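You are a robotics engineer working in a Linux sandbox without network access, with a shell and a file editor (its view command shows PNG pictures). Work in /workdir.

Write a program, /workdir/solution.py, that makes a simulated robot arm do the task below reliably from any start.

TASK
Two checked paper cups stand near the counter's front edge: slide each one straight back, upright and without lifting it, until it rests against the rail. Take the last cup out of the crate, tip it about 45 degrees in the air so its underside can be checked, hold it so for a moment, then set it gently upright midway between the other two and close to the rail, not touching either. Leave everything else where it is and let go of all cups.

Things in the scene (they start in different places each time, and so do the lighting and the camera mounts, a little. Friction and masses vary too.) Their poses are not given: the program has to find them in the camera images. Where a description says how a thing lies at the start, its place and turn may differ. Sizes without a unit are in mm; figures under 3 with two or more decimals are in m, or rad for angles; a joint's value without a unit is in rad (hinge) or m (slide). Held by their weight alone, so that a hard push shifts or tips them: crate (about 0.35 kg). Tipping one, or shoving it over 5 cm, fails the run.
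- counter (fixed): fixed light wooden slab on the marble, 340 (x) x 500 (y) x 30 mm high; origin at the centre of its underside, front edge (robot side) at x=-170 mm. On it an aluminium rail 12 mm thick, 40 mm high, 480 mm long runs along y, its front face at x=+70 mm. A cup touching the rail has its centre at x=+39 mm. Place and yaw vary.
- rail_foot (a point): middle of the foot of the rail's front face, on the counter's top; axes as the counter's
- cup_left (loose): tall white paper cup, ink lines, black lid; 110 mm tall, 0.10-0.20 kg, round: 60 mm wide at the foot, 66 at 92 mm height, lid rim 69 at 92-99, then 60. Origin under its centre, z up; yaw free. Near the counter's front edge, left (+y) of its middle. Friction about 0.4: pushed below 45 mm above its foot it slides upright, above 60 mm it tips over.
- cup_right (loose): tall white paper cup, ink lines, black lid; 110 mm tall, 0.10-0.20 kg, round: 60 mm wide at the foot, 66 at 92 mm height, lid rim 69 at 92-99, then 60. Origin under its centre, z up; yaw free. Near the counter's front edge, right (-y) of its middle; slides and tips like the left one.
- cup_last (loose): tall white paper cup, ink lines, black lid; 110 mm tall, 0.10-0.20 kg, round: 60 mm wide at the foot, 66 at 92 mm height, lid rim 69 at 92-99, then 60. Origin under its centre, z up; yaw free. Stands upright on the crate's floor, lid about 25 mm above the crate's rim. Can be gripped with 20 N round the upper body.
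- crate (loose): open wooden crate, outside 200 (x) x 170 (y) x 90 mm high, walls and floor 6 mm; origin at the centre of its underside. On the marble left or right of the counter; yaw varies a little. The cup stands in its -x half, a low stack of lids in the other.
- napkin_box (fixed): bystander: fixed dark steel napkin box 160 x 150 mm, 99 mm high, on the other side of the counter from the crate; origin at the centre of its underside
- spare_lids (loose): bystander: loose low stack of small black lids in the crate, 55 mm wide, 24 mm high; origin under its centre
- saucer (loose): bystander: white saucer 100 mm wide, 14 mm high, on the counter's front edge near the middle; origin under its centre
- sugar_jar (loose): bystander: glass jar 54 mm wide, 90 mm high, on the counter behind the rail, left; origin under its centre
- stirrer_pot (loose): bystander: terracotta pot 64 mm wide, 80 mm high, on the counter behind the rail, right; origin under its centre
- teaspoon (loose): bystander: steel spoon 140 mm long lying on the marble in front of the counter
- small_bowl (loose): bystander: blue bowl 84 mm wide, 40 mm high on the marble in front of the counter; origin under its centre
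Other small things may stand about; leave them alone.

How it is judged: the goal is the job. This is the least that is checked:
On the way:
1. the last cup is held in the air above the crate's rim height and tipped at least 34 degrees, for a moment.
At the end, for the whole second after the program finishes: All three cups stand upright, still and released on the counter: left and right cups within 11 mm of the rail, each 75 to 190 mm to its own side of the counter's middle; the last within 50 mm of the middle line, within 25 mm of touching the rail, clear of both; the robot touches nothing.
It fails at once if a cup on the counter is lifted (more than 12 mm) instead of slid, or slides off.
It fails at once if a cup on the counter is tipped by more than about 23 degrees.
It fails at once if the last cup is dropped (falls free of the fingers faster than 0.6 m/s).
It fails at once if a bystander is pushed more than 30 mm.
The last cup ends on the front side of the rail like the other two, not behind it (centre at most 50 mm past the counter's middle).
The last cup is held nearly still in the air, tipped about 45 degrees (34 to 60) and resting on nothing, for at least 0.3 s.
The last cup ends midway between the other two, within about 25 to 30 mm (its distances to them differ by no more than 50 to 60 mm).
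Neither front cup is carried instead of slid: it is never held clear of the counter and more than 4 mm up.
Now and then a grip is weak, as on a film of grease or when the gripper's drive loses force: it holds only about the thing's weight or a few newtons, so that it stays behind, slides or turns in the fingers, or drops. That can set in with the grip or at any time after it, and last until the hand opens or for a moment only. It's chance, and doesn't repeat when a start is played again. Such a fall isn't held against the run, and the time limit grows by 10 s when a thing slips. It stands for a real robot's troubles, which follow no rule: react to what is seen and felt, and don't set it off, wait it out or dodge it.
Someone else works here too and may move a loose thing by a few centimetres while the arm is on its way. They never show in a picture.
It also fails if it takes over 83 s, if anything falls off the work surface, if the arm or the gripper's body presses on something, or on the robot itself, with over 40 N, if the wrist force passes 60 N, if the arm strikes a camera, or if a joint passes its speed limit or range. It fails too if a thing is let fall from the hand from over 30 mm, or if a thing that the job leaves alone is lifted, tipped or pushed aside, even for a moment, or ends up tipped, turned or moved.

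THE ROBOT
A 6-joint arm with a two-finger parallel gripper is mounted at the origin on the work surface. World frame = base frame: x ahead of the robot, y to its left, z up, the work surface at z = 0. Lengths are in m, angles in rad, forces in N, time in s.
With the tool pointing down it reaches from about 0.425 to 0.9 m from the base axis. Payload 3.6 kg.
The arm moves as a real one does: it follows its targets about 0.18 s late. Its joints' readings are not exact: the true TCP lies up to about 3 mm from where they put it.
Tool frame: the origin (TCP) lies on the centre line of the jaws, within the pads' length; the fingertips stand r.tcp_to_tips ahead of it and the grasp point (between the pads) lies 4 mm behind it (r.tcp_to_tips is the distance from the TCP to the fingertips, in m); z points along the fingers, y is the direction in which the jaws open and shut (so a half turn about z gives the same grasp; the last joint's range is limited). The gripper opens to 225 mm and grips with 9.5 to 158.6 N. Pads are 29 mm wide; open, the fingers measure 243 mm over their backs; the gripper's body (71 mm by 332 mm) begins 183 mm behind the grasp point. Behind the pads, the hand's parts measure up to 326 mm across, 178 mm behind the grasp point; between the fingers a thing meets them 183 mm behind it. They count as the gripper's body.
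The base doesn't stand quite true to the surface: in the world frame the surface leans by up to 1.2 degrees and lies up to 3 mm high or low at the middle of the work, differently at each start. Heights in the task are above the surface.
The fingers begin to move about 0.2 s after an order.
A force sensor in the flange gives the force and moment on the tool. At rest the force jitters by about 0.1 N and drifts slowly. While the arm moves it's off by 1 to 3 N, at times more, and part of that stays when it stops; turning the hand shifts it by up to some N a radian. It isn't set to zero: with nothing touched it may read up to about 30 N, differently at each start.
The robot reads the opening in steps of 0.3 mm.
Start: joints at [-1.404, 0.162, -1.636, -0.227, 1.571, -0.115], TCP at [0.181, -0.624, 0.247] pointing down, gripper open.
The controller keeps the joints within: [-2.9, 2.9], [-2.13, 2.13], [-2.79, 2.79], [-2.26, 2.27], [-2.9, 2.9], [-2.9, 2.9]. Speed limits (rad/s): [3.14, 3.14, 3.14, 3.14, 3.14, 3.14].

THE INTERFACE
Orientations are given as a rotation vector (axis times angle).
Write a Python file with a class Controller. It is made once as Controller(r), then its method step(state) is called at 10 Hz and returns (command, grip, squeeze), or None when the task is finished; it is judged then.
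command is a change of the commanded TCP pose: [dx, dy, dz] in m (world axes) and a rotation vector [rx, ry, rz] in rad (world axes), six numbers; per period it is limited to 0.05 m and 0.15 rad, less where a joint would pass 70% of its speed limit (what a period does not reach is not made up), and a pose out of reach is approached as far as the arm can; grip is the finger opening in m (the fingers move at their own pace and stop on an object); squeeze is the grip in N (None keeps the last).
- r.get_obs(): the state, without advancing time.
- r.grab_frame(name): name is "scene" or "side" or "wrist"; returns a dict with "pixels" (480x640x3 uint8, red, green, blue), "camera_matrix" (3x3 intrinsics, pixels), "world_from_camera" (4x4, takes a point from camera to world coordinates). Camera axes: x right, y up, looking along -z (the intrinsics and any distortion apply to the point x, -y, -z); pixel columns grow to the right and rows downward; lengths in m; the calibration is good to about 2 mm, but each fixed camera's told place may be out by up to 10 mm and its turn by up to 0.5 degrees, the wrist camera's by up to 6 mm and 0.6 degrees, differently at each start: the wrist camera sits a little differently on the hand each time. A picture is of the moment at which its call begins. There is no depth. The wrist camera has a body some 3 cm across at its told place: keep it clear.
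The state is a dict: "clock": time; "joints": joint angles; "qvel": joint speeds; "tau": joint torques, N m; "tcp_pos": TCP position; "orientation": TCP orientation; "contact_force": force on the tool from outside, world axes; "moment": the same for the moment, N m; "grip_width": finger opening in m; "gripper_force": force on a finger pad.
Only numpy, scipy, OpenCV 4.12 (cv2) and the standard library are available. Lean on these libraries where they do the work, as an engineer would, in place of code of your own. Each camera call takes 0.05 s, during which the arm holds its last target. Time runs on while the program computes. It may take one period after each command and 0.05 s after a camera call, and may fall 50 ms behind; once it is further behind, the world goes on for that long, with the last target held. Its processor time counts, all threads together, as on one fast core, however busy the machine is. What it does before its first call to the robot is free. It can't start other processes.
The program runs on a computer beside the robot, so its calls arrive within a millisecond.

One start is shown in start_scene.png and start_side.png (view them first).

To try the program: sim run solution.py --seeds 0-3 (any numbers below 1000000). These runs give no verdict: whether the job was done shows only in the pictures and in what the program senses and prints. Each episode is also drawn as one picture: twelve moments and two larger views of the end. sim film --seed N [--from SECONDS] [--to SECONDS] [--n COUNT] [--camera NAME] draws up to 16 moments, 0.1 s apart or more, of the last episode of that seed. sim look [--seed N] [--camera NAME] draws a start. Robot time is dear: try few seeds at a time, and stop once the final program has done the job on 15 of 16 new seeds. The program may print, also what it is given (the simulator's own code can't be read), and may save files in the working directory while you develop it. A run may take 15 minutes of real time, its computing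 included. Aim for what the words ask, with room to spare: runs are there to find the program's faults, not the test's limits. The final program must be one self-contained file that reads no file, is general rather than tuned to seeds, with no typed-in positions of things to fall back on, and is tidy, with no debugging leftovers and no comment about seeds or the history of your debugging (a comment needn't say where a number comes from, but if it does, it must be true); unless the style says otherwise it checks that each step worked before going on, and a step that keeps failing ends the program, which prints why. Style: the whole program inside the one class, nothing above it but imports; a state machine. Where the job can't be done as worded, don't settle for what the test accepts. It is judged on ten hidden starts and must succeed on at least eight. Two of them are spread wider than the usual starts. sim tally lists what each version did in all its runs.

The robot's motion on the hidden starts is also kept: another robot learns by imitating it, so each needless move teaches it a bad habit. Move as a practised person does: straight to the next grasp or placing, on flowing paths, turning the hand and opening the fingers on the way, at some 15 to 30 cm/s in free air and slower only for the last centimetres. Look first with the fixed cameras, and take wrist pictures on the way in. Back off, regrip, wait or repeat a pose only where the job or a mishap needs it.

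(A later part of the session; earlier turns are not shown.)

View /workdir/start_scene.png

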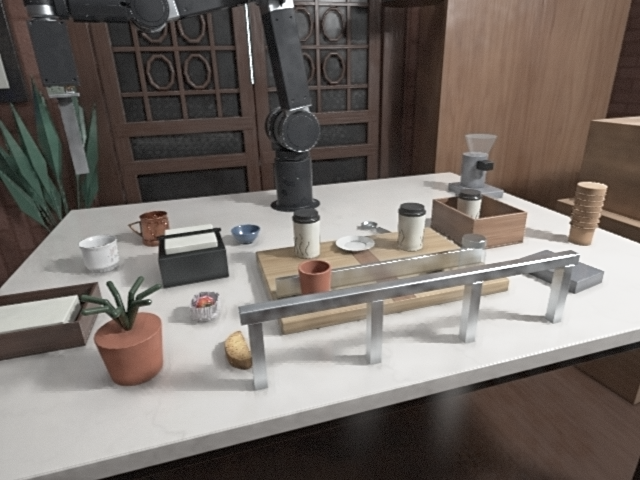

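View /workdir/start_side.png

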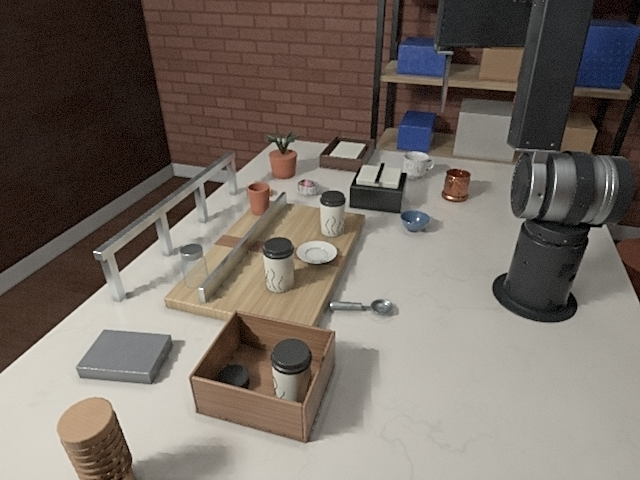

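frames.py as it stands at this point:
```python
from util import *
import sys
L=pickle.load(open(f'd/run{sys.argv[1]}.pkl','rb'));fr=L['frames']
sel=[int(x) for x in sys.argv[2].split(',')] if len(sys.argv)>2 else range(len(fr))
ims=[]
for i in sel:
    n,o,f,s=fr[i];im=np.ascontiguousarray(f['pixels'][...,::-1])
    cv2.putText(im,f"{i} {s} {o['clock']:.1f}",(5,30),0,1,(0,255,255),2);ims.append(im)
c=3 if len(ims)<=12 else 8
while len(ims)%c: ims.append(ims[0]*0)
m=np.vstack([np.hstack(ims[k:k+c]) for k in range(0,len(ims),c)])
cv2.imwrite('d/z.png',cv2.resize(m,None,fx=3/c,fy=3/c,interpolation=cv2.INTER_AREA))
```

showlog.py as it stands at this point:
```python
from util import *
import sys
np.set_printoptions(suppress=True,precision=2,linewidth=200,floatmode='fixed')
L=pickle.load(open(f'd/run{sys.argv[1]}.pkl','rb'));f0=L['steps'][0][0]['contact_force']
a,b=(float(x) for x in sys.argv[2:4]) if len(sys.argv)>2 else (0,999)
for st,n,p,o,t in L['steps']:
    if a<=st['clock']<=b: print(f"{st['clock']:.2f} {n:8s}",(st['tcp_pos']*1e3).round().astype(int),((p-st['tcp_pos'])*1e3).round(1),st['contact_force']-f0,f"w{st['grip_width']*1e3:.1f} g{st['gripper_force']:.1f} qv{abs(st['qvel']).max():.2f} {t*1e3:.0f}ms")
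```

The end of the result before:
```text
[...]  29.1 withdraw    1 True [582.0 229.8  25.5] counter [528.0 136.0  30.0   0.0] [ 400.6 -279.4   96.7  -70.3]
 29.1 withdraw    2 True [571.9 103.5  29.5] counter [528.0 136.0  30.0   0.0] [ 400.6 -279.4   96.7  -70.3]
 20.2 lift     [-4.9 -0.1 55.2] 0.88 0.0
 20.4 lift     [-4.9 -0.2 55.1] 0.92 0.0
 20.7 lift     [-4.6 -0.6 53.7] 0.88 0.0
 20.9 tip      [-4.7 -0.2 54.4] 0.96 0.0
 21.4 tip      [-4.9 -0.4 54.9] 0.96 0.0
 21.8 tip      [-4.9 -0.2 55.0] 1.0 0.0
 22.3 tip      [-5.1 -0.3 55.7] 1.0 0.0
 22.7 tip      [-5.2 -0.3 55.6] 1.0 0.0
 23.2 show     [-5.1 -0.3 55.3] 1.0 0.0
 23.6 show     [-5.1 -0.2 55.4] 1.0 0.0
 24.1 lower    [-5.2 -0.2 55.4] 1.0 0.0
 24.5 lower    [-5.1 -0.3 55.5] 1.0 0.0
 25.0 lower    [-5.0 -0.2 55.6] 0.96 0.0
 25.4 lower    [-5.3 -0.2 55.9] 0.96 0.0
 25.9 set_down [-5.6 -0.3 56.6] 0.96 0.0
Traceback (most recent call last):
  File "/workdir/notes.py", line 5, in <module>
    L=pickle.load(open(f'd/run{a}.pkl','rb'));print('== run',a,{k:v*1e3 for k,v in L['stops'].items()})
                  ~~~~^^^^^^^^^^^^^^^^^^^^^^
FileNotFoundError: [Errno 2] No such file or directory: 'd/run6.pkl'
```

```bash
cd /workdir; sim film --seed 8 --from 13 --to 20.1 --n 12 --camera wrist; python3 frames.py 5; cp d/z.png d/z5.png; python3 frames.py 3
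```

View /workdir/pics/film_30_8.png

View /workdir/d/z5.png

```text
picture: /workdir/pics/part_0_8.png
```

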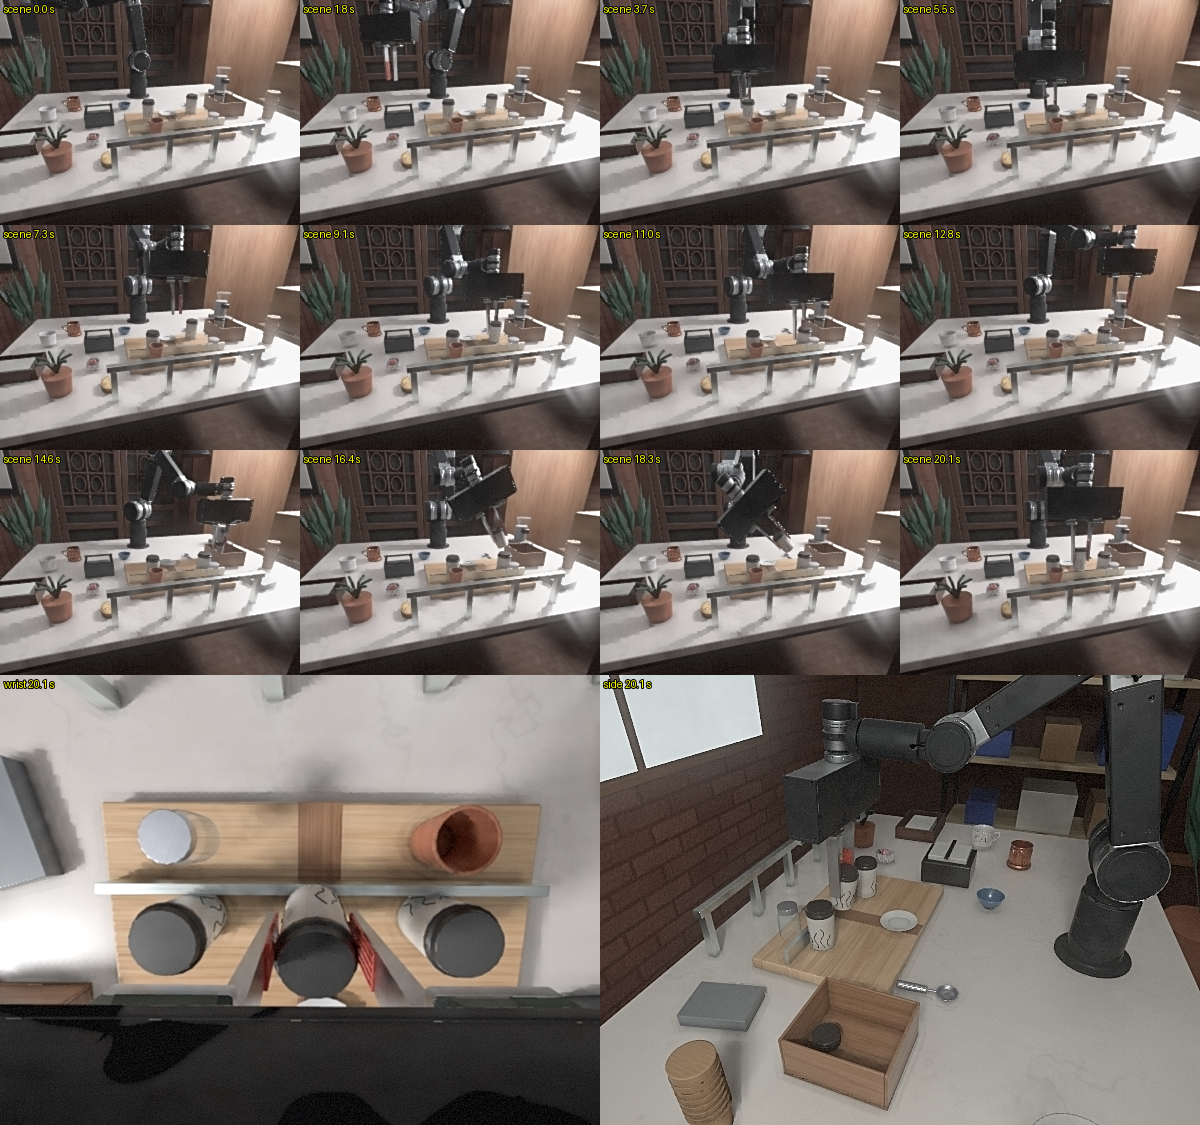

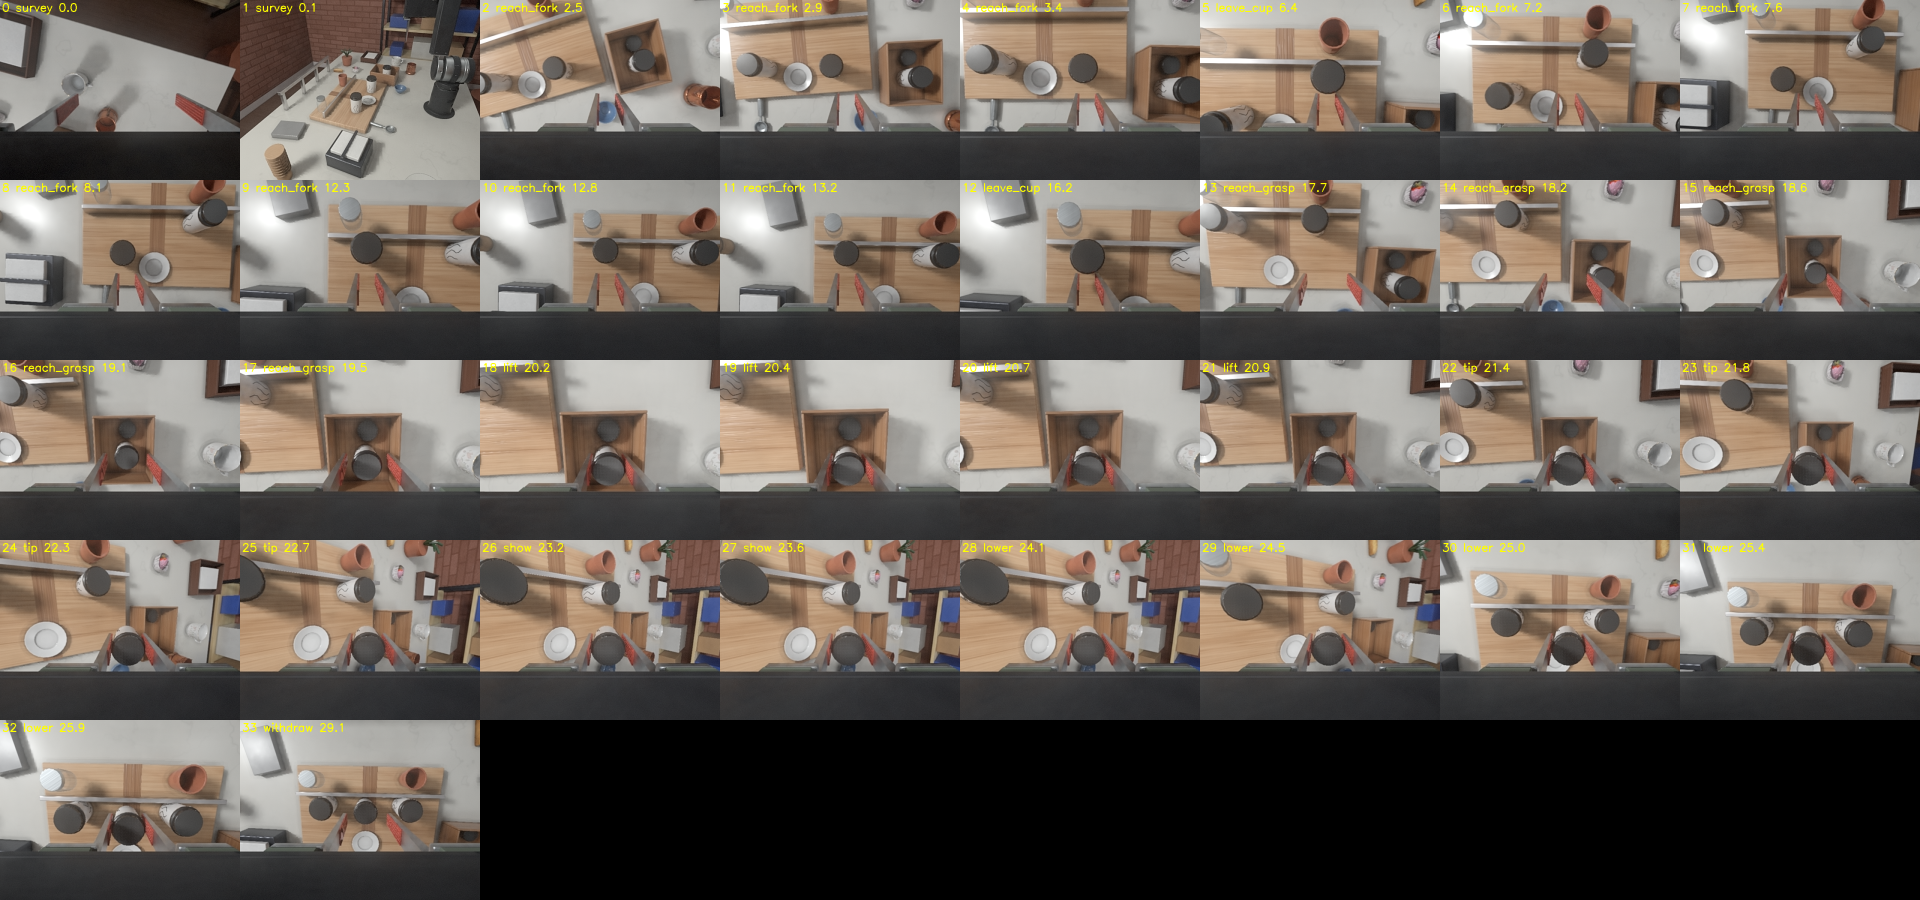

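View /workdir/pics/part_0_8.png

```bash
cd /workdir; python3 showlog.py 5 1.5 7; python3 showlog.py 5 25.5 29;python3 showlog.py 3 14.3 17.5;  python3 showlog.py 3 20.3 22.5
```

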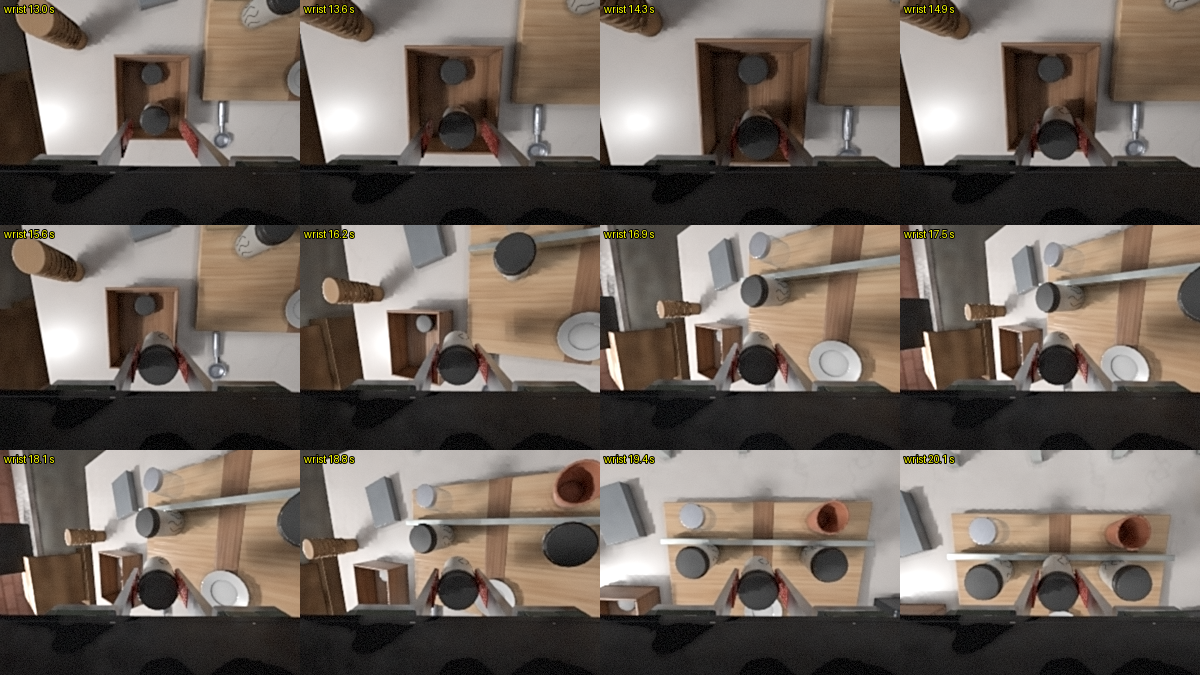

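```text
1.57 reach_fork [ 258 -367  229] [19.00 70.80 -9.10] [ 0.12 -0.30 -0.35] w68.7 g0.0 qv0.49 0ms
1.67 reach_fork [ 266 -342  227] [18.90 70.70 -9.00] [-1.04  0.10  0.33] w55.1 g0.0 qv0.48 0ms
1.77 reach_fork [ 273 -317  225] [18.70 70.70 -9.00] [ 1.09  0.15 -0.01] w41.8 g0.0 qv0.46 0ms
1.87 reach_fork [ 281 -292  223] [18.50 70.60 -8.90] [0.44 0.67 1.60] w36.6 g0.0 qv0.46 0ms
1.97 reach_fork [ 289 -267  221] [18.30 70.60 -8.90] [ 1.17  1.24 -0.01] w36.0 g0.0 qv0.50 0ms
2.07 reach_fork [ 296 -242  219] [18.10 70.60 -8.90] [ 0.81  3.11 -0.31] w36.0 g0.0 qv0.55 0ms
2.17 reach_fork [ 304 -217  217] [17.80 70.50 -8.80] [-0.22  3.25 -0.20] w36.0 g0.0 qv0.60 0ms
2.27 reach_fork [ 311 -192  215] [17.60 70.50 -8.80] [-0.23  2.62  1.11] w36.0 g0.0 qv0.65 0ms
2.37 reach_fork [ 319 -166  213] [17.20 70.20 -8.70] [1.22 1.62 1.65] w36.0 g0.0 qv0.69 0ms
2.47 reach_fork [ 326 -140  210] [22.30 69.90 -9.60] [-0.80  2.55  1.35] w36.0 g0.0 qv0.73 61ms
2.62 reach_fork [ 335 -106  205] [20.10 48.60 -6.90] [-1.92  1.61  1.55] w36.0 g0.0 qv0.60 0ms
2.72 reach_fork [343 -86 204] [ 17.20  39.70 -12.60] [-0.33  3.95  0.75] w36.0 g0.0 qv0.63 0ms
2.82 reach_fork [351 -69 203] [ 13.60  30.60 -23.30] [-0.67  3.95  2.20] w36.0 g0.0 qv0.51 1ms
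2.92 reach_fork [358 -55 198] [ 11.10  21.90 -46.60] [-0.47  5.49  2.12] w36.0 g0.0 qv0.42 54ms
3.07 reach_fork [365 -42 186] [  6.40  11.00 -53.80] [-2.44  2.59  3.52] w36.0 g0.0 qv0.61 0ms
3.17 reach_fork [369 -37 169] [  4.40   8.40 -57.10] [-1.51  3.77  0.50] w36.0 g0.0 qv0.93 0ms
3.27 reach_fork [372 -34 149] [  3.30   6.80 -54.30] [-1.50  3.90  0.45] w36.0 g0.0 qv1.04 0ms
3.37 reach_fork [375 -31 129] [  2.70   6.20 -52.90] [-2.32  3.73  2.24] w36.0 g0.0 qv1.13 32ms
3.52 reach_fork [377 -28 105] [  1.20   3.90 -36.40] [-3.59  2.78  0.77] w36.0 g0.0 qv0.92 0ms
3.62 push     [379 -26  92] [  5.00   3.00 -28.10] [-1.93  3.39 -0.56] w36.0 g0.0 qv0.85 0ms
3.72 push     [382 -25  83] [ 13.70   1.90 -20.50] [-2.81  2.16 -0.61] w36.0 g0.0 qv0.59 0ms
3.82 push     [386 -24  77] [ 21.90   1.10 -15.10] [-2.57  3.44 -0.64] w36.0 g0.0 qv0.50 0ms
3.92 push     [391 -23  71] [30.10 -0.30 -9.40] [-3.91  3.05 -1.25] w36.0 g0.0 qv0.50 0ms
4.02 push     [400 -22  68] [34.50 -1.10 -6.50] [-2.42  4.33 -0.75] w36.0 g0.0 qv0.47 0ms
4.12 push     [412 -22  67] [35.40 -1.00 -6.20] [-3.09  3.69  0.02] w36.0 g0.2 qv0.43 0ms
4.22 push     [425 -22  67] [35.60 -1.00 -6.20] [-1.85  3.54  1.01] w36.0 g0.2 qv0.40 0ms
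4.32 push     [438 -22  67] [35.60 -1.00 -6.30] [-2.41  3.28  0.80] w36.0 g0.2 qv0.37 0ms
4.42 push     [451 -22  66] [35.70 -0.90 -6.40] [-2.21  5.04  0.61] w36.0 g0.2 qv0.34 0ms
4.52 push     [464 -22  66] [35.70 -0.90 -6.50] [-2.51  3.93  0.90] w36.0 g0.2 qv0.33 0ms
4.62 push     [477 -22  66] [34.00 -0.80 -6.50] [-2.55  3.55  0.66] w36.0 g0.2 qv0.31 0ms
4.72 push     [490 -22  66] [28.40 -0.80 -6.70] [-0.24  2.85 -0.31] w36.0 g0.2 qv0.30 0ms
4.82 push     [503 -23  67] [18.90 -0.20 -7.40] [-0.76  3.16  0.07] w36.0 g0.2 qv0.29 0ms
4.92 feel_rail [515 -23  67] [ 8.30  0.50 -8.10] [-0.71  4.22  0.75] w36.0 g0.2 qv0.22 0ms
5.02 feel_rail [522 -24  67] [ 2.20  0.70 -8.00] [-1.04  3.19  0.19] w36.0 g0.2 qv0.13 0ms
5.12 feel_rail [525 -23  66] [ 0.10  0.70 -7.20] [-2.16  3.79  1.06] w36.0 g0.3 qv0.06 0ms
5.22 feel_rail [527 -23  66] [-0.50  0.70 -6.80] [-2.09  3.40  0.80] w36.0 g0.3 qv0.04 0ms
5.32 feel_rail [528 -23  66] [-0.70  0.70 -6.50] [-2.23  3.09  0.74] w36.0 g0.3 qv0.03 0ms
5.42 feel_rail [529 -23  66] [-0.80  0.70 -6.40] [-1.91  3.48  1.03] w36.0 g0.3 qv0.03 0ms
5.52 feel_rail [530 -24  66] [-0.80  0.70 -6.40] [-2.65  3.38  1.30] w36.0 g0.3 qv0.03 0ms
5.62 feel_rail [531 -24  65] [-0.80  0.70 -6.30] [-2.33  3.35  0.99] w36.0 g0.3 qv0.03 0ms
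5.72 feel_rail [532 -24  65] [-0.80  0.70 -6.30] [-2.04  2.90  0.68] w36.0 g0.3 qv0.03 0ms
5.82 feel_rail [533 -24  65] [-0.80  0.70 -6.30] [-2.20  3.27  0.73] w36.0 g0.3 qv0.03 0ms
5.92 feel_rail [534 -24  65] [-0.80  0.70 -6.30] [-2.72  3.38  0.67] w36.0 g0.3 qv0.03 0ms
6.02 leave_cup [535 -24  65] [-5.40  0.00  2.60] [-6.28  4.01  3.51] w36.0 g2.1 qv0.02 0ms
6.12 leave_cup [535 -24  65] [-16.40  -0.10   8.20] [-4.93  3.62  4.86] w36.0 g1.9 qv0.09 0ms
6.22 leave_cup [532 -23  67] [-26.00  -0.60  12.30] [-0.86  4.17 -3.65] w36.0 g0.0 qv0.25 0ms
6.32 leave_cup [530 -23  76] [-32.90  -0.40   7.00] [1.21 4.00 2.10] w36.0 g0.0 qv0.37 0ms
6.42 reach_fork [522 -24  84] [-29.20  -0.00  16.80] [-1.50  3.53 -0.15] w36.0 g0.0 qv0.39 39ms
6.57 reach_fork [509 -24  91] [-21.20   6.00  20.20] [-1.88  4.85 -2.31] w36.0 g0.0 qv0.35 0ms
6.67 reach_fork [501 -23  98] [-19.00  16.70  22.90] [-1.29  5.79  0.71] w36.0 g0.0 qv0.54 0ms
6.77 reach_fork [494 -20 107] [-18.90  31.50  23.10] [-1.39  0.92 -0.41] w36.0 g0.0 qv0.53 0ms
6.87 reach_fork [488 -12 118] [-22.30  46.40  20.20] [-0.74  1.62  0.24] w36.0 g0.0 qv0.50 0ms
6.97 reach_fork [482   1 127] [-25.00  58.60  17.60] [-1.16  1.64  0.83] w36.0 g0.0 qv0.46 0ms
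25.57 lower    [572 104 135] [ -0.50   0.70 -28.90] [-2.10  3.12 -0.89] w66.8 g19.9 qv0.22 0ms
25.67 lower    [574 104 127] [ -1.60   0.80 -28.90] [-0.75  3.39 -1.08] w66.8 g19.9 qv0.27 0ms
25.77 lower    [575 104 118] [ -1.80   0.80 -24.90] [-2.36  2.69 -1.40] w66.8 g19.9 qv0.27 0ms
25.87 set_down [575 104 110] [ -2.40   0.80 -18.30] [-1.98  3.27 -2.22] w66.8 g19.9 qv0.23 26ms
26.02 set_down [576 104 102] [ -2.90   0.80 -11.10] [-1.49  3.35 -2.10] w66.2 g34.9 qv0.11 0ms
26.12 set_down [576 104 100] [-3.30  0.80 -9.70] [-1.02  3.18 -1.87] w66.2 g34.9 qv0.07 0ms
26.22 set_down [576 104  98] [-3.40  0.70 -9.30] [-1.31  3.41 -1.28] w66.2 g34.9 qv0.04 0ms
26.32 set_down [576 104  97] [-3.40  0.70 -9.20] [-1.18  3.23 -1.31] w66.2 g34.9 qv0.04 0ms
26.42 set_down [576 104  96] [-3.40  0.70 -9.10] [-1.46  3.40 -1.56] w66.2 g34.9 qv0.03 0ms
26.52 set_down [576 104  95] [-3.40  0.70 -9.00] [-1.39  3.19 -0.91] w66.2 g34.9 qv0.03 0ms
26.62 set_down [576 104  94] [-3.40  0.70 -9.00] [-1.53  3.65 -1.72] w66.2 g34.9 qv0.03 0ms
26.72 set_down [576 104  93] [-3.40  0.70 -9.00] [-1.85  3.36 -1.76] w66.2 g34.9 qv0.03 0ms
26.82 set_down [576 104  92] [-3.40  0.70 -9.00] [-1.36  3.10 -1.41] w66.2 g34.9 qv0.03 0ms
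26.92 set_down [576 104  91] [-3.40  0.70 -9.00] [-1.48  3.30 -1.03] w66.2 g34.9 qv0.03 0ms
27.02 set_down [576 104  90] [-3.30  0.70 -8.90] [-1.77  3.28 -1.28] w66.2 g34.9 qv0.03 0ms
27.12 set_down [577 104  89] [-3.30  0.70 -8.90] [-1.40  2.87 -1.18] w66.2 g34.9 qv0.03 0ms
27.22 set_down [577 104  88] [-3.30  0.70 -8.90] [-1.91  3.61 -1.48] w66.2 g34.9 qv0.03 0ms
27.32 set_down [577 104  87] [-3.40  0.70 -9.00] [-1.77  3.29 -0.98] w66.2 g34.9 qv0.03 0ms
27.42 set_down [577 104  86] [-3.30  0.70 -8.90] [-1.41  3.18 -1.38] w66.2 g34.9 qv0.04 0ms
27.52 set_down [577 104  85] [-3.30  0.70 -8.90] [-1.56  3.28 -1.26] w66.2 g34.9 qv0.03 0ms
27.62 set_down [577 104  84] [-3.40  0.70 -8.60] [-1.31  3.18 -1.19] w66.2 g34.9 qv0.03 0ms
27.72 release  [577 104  83] [0.00 0.00 1.00] [-0.81  4.03  1.83] w66.2 g34.9 qv0.04 0ms
27.82 release  [577 104  83] [-0.50  0.00  1.00] [-1.38  3.64  3.12] w66.2 g34.9 qv0.00 0ms
27.92 release  [577 103  83] [-0.00  0.20  1.00] [-0.64  3.97  3.03] w66.2 g34.9 qv0.13 0ms
28.02 release  [576 103  83] [0.70 0.60 0.90] [-1.86  3.22 -0.73] w74.8 g0.0 qv0.08 0ms
28.12 withdraw [577 103  85] [-1.00  0.70  4.90] [-2.15  2.94 -0.21] w87.3 g0.0 qv0.04 0ms
28.22 withdraw [578 103  88] [-3.10  0.80 14.40] [-1.71  3.39 -0.99] w91.4 g0.0 qv0.07 0ms
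28.32 withdraw [579 103  92] [-4.80  0.90 27.70] [-0.78  3.34 -2.30] w92.0 g0.0 qv0.20 0ms
28.42 withdraw [579 103 102] [-6.30  1.10 38.40] [-0.98  3.18 -1.17] w92.0 g0.0 qv0.36 0ms
28.52 withdraw [578 103 116] [-7.20  1.30 43.20] [-1.27  1.91 -1.51] w92.0 g0.0 qv0.50 0ms
28.62 withdraw [577 103 133] [-7.40  1.50 40.50] [-1.51  3.20 -1.52] w92.0 g0.0 qv0.57 0ms
28.72 withdraw [576 103 152] [-7.20  1.70 33.00] [-1.08  3.83 -0.63] w92.0 g0.0 qv0.55 0ms
28.82 withdraw [575 103 168] [-6.60  1.80 23.50] [-2.20  2.14  1.25] w92.0 g0.0 qv0.46 0ms
28.92 withdraw [573 103 182] [-5.70  1.90 13.60] [-2.84  1.75  0.12] w92.0 g0.0 qv0.36 0ms
14.30 reach_grasp [ 472 -392  104] [ -2.20   1.60 -41.10] [-4.15  0.61 -0.02] w92.0 g0.0 qv0.53 0ms
14.40 reach_grasp [ 472 -392   87] [ -1.90   1.50 -31.40] [-2.15  2.13 -0.57] w92.0 g0.0 qv0.46 0ms
14.50 reach_grasp [ 472 -391   74] [ -1.70   1.40 -21.40] [-3.41  0.64 -1.51] w92.0 g0.0 qv0.36 0ms
14.60 close    [ 472 -392   64] [ -1.60   1.40 -12.30] [-3.16  1.93 -1.03] w92.0 g0.0 qv0.25 0ms
14.70 close    [ 471 -391   58] [-1.20  1.10 -6.00] [-3.48  1.39 -0.12] w92.0 g0.0 qv0.14 0ms
14.80 close    [ 471 -391   55] [-0.80  0.70 -2.80] [-3.25  1.65  0.35] w92.0 g0.0 qv0.06 0ms
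14.90 close    [ 471 -391   53] [-0.40  0.70 -1.50] [-2.71  1.51  0.70] w83.7 g0.0 qv0.02 0ms
15.00 close    [ 471 -391   53] [-0.30  0.60 -1.10] [-2.78  1.27  0.30] w70.9 g0.0 qv0.01 0ms
15.10 lift     [ 471 -391   53] [-0.50  0.60 12.40] [-3.62  1.84  3.02] w67.0 g19.9 qv0.00 32ms
15.25 lift     [ 471 -391   53] [-0.70  0.50 27.50] [-3.85  1.91  4.10] w67.0 g19.9 qv0.00 0ms
15.35 lift     [ 467 -387   54] [ 2.00 -3.10 56.20] [-4.70  1.80 -5.44] w67.0 g19.9 qv0.36 30ms
15.50 lift     [ 467 -387   70] [ 2.30 -3.70 59.20] [-3.25  1.95 -4.45] w67.0 g20.0 qv0.46 0ms
15.60 lift     [ 467 -387   87] [ 2.50 -2.70 63.00] [-4.42  1.17 -2.74] w67.0 g19.9 qv0.63 35ms
15.75 lift     [ 467 -389  115] [ 1.90 -1.30 45.60] [-1.76  0.11 -2.48] w67.0 g19.9 qv0.49 1ms
15.85 tip      [ 467 -388  130] [ 5.10  9.70 39.80] [-2.67  2.07  0.03] w67.0 g19.9 qv0.48 33ms
16.00 tip      [ 466 -388  149] [ 8.60 22.20 25.60] [-5.93 -0.91 -0.99] w66.5 g34.9 qv0.19 0ms
16.10 tip      [ 468 -385  161] [14.30 48.40 14.70] [-5.65 -0.59 -2.89] w66.5 g34.9 qv0.27 25ms
16.25 tip      [ 474 -371  173] [14.50 56.20  1.80] [-4.74 -3.84 -1.71] w66.5 g34.9 qv0.38 0ms
16.35 tip      [ 479 -353  175] [18.00 71.10 -1.30] [-4.27 -1.15 -3.74] w66.5 g34.9 qv0.61 30ms
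16.50 tip      [ 487 -324  175] [15.70 63.50 -2.40] [-3.27 -2.17  0.16] w66.5 g34.9 qv0.61 0ms
16.60 tip      [ 493 -301  174] [18.30 73.90 -2.90] [-2.47  0.75 -1.16] w66.5 g34.9 qv0.80 30ms
16.75 tip      [ 501 -269  173] [15.90 63.90 -2.40] [-3.13 -1.65 -2.99] w66.5 g34.9 qv0.71 0ms
16.85 tip      [ 507 -246  173] [18.50 73.90 -3.10] [-2.49  1.20 -3.10] w66.5 g34.9 qv0.89 31ms
17.00 tip      [ 516 -215  175] [15.20 64.20 -6.40] [-5.34 -1.80 -2.93] w66.5 g34.9 qv0.78 0ms
17.10 tip      [ 523 -192  176] [16.80 74.70 -7.60] [-0.47  2.47  0.45] w66.5 g34.9 qv0.97 24ms
17.25 tip      [ 527 -159  170] [17.60 61.40 -2.90] [-3.65 -1.77 -1.37] w66.5 g34.9 qv0.84 0ms
17.35 tip      [ 534 -137  170] [17.10 61.20 -3.00] [-1.38  2.62 -2.13] w66.5 g34.9 qv1.00 35ms
17.50 tip      [ 541 -107  169] [12.40 42.20 -2.30] [-4.45  0.75 -5.47] w66.5 g34.9 qv0.71 1ms
20.35 lower    [652   0 126] [  4.50   0.30 -23.40] [-4.29  1.73 -1.33] w66.5 g34.9 qv0.15 31ms
20.50 lower    [659  -1 121] [ -1.90   0.80 -25.60] [-3.10  0.94  1.24] w66.5 g34.9 qv0.20 0ms
20.60 lower    [660  -1 113] [ -2.80   0.90 -22.50] [-1.87  0.83  0.06] w66.5 g34.9 qv0.23 23ms
20.75 set_down [658   0 100] [ -0.90   0.50 -10.40] [-2.91  1.56 -1.43] w66.5 g34.9 qv0.15 0ms
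20.85 set_down [658   0  95] [-0.70  0.40 -6.50] [-2.43  1.67 -0.90] w66.5 g34.9 qv0.10 0ms
20.95 set_down [658   0  92] [-0.40  0.40 -4.50] [-2.84  1.30 -0.96] w66.5 g34.9 qv0.06 0ms
21.05 set_down [658   0  91] [-0.30  0.30 -3.70] [-2.96  1.00 -0.90] w66.5 g34.9 qv0.04 0ms
21.15 set_down [658   0  89] [-0.30  0.30 -3.50] [-2.88  0.91 -0.91] w66.5 g34.9 qv0.03 0ms
21.25 set_down [658   0  88] [-0.20  0.30 -3.40] [-2.83  1.40 -0.63] w66.5 g34.9 qv0.03 0ms
21.35 set_down [658   0  87] [-0.10  0.30 -3.30] [-3.00  1.65 -0.77] w66.5 g34.9 qv0.03 1ms
21.45 set_down [658   0  86] [-0.10  0.30 -3.20] [-2.89  1.55 -0.44] w66.5 g34.9 qv0.03 0ms
21.55 set_down [658   0  85] [-0.10  0.20 -3.20] [-2.92  1.58 -1.01] w66.5 g34.9 qv0.03 0ms
21.65 release  [658   0  85] [0.00 0.00 1.00] [-5.41  2.22  9.11] w66.5 g34.8 qv0.04 0ms
21.75 release  [659   0  85] [-0.60  0.10  0.90] [-7.04  2.13 12.33] w66.5 g34.8 qv0.00 0ms
21.85 release  [659   0  85] [-0.70  0.10  0.90] [-6.61  2.12 12.33] w66.5 g34.8 qv0.00 0ms
21.95 release  [659   0  85] [-0.40  0.10  1.20] [-3.33  1.38 -0.08] w74.8 g0.0 qv0.04 0ms
22.05 withdraw [657   0  84] [ 1.10 -0.10  8.10] [-2.68  0.79  0.78] w87.5 g0.0 qv0.03 0ms
22.15 withdraw [656   0  83] [ 2.30 -0.20 21.00] [-3.37  1.50 -0.95] w91.4 g0.0 qv0.07 0ms
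22.25 withdraw [655   0  84] [ 3.10 -0.10 37.30] [-2.66  1.15 -2.71] w92.0 g0.0 qv0.19 1ms
22.35 withdraw [656   0  94] [ 1.80  0.30 47.50] [-2.41  1.81 -0.80] w92.0 g0.0 qv0.33 0ms
22.45 withdraw [657   0 109] [ 0.70  0.40 51.60] [-1.67  1.03 -1.39] w92.0 g0.0 qv0.46 0ms
```

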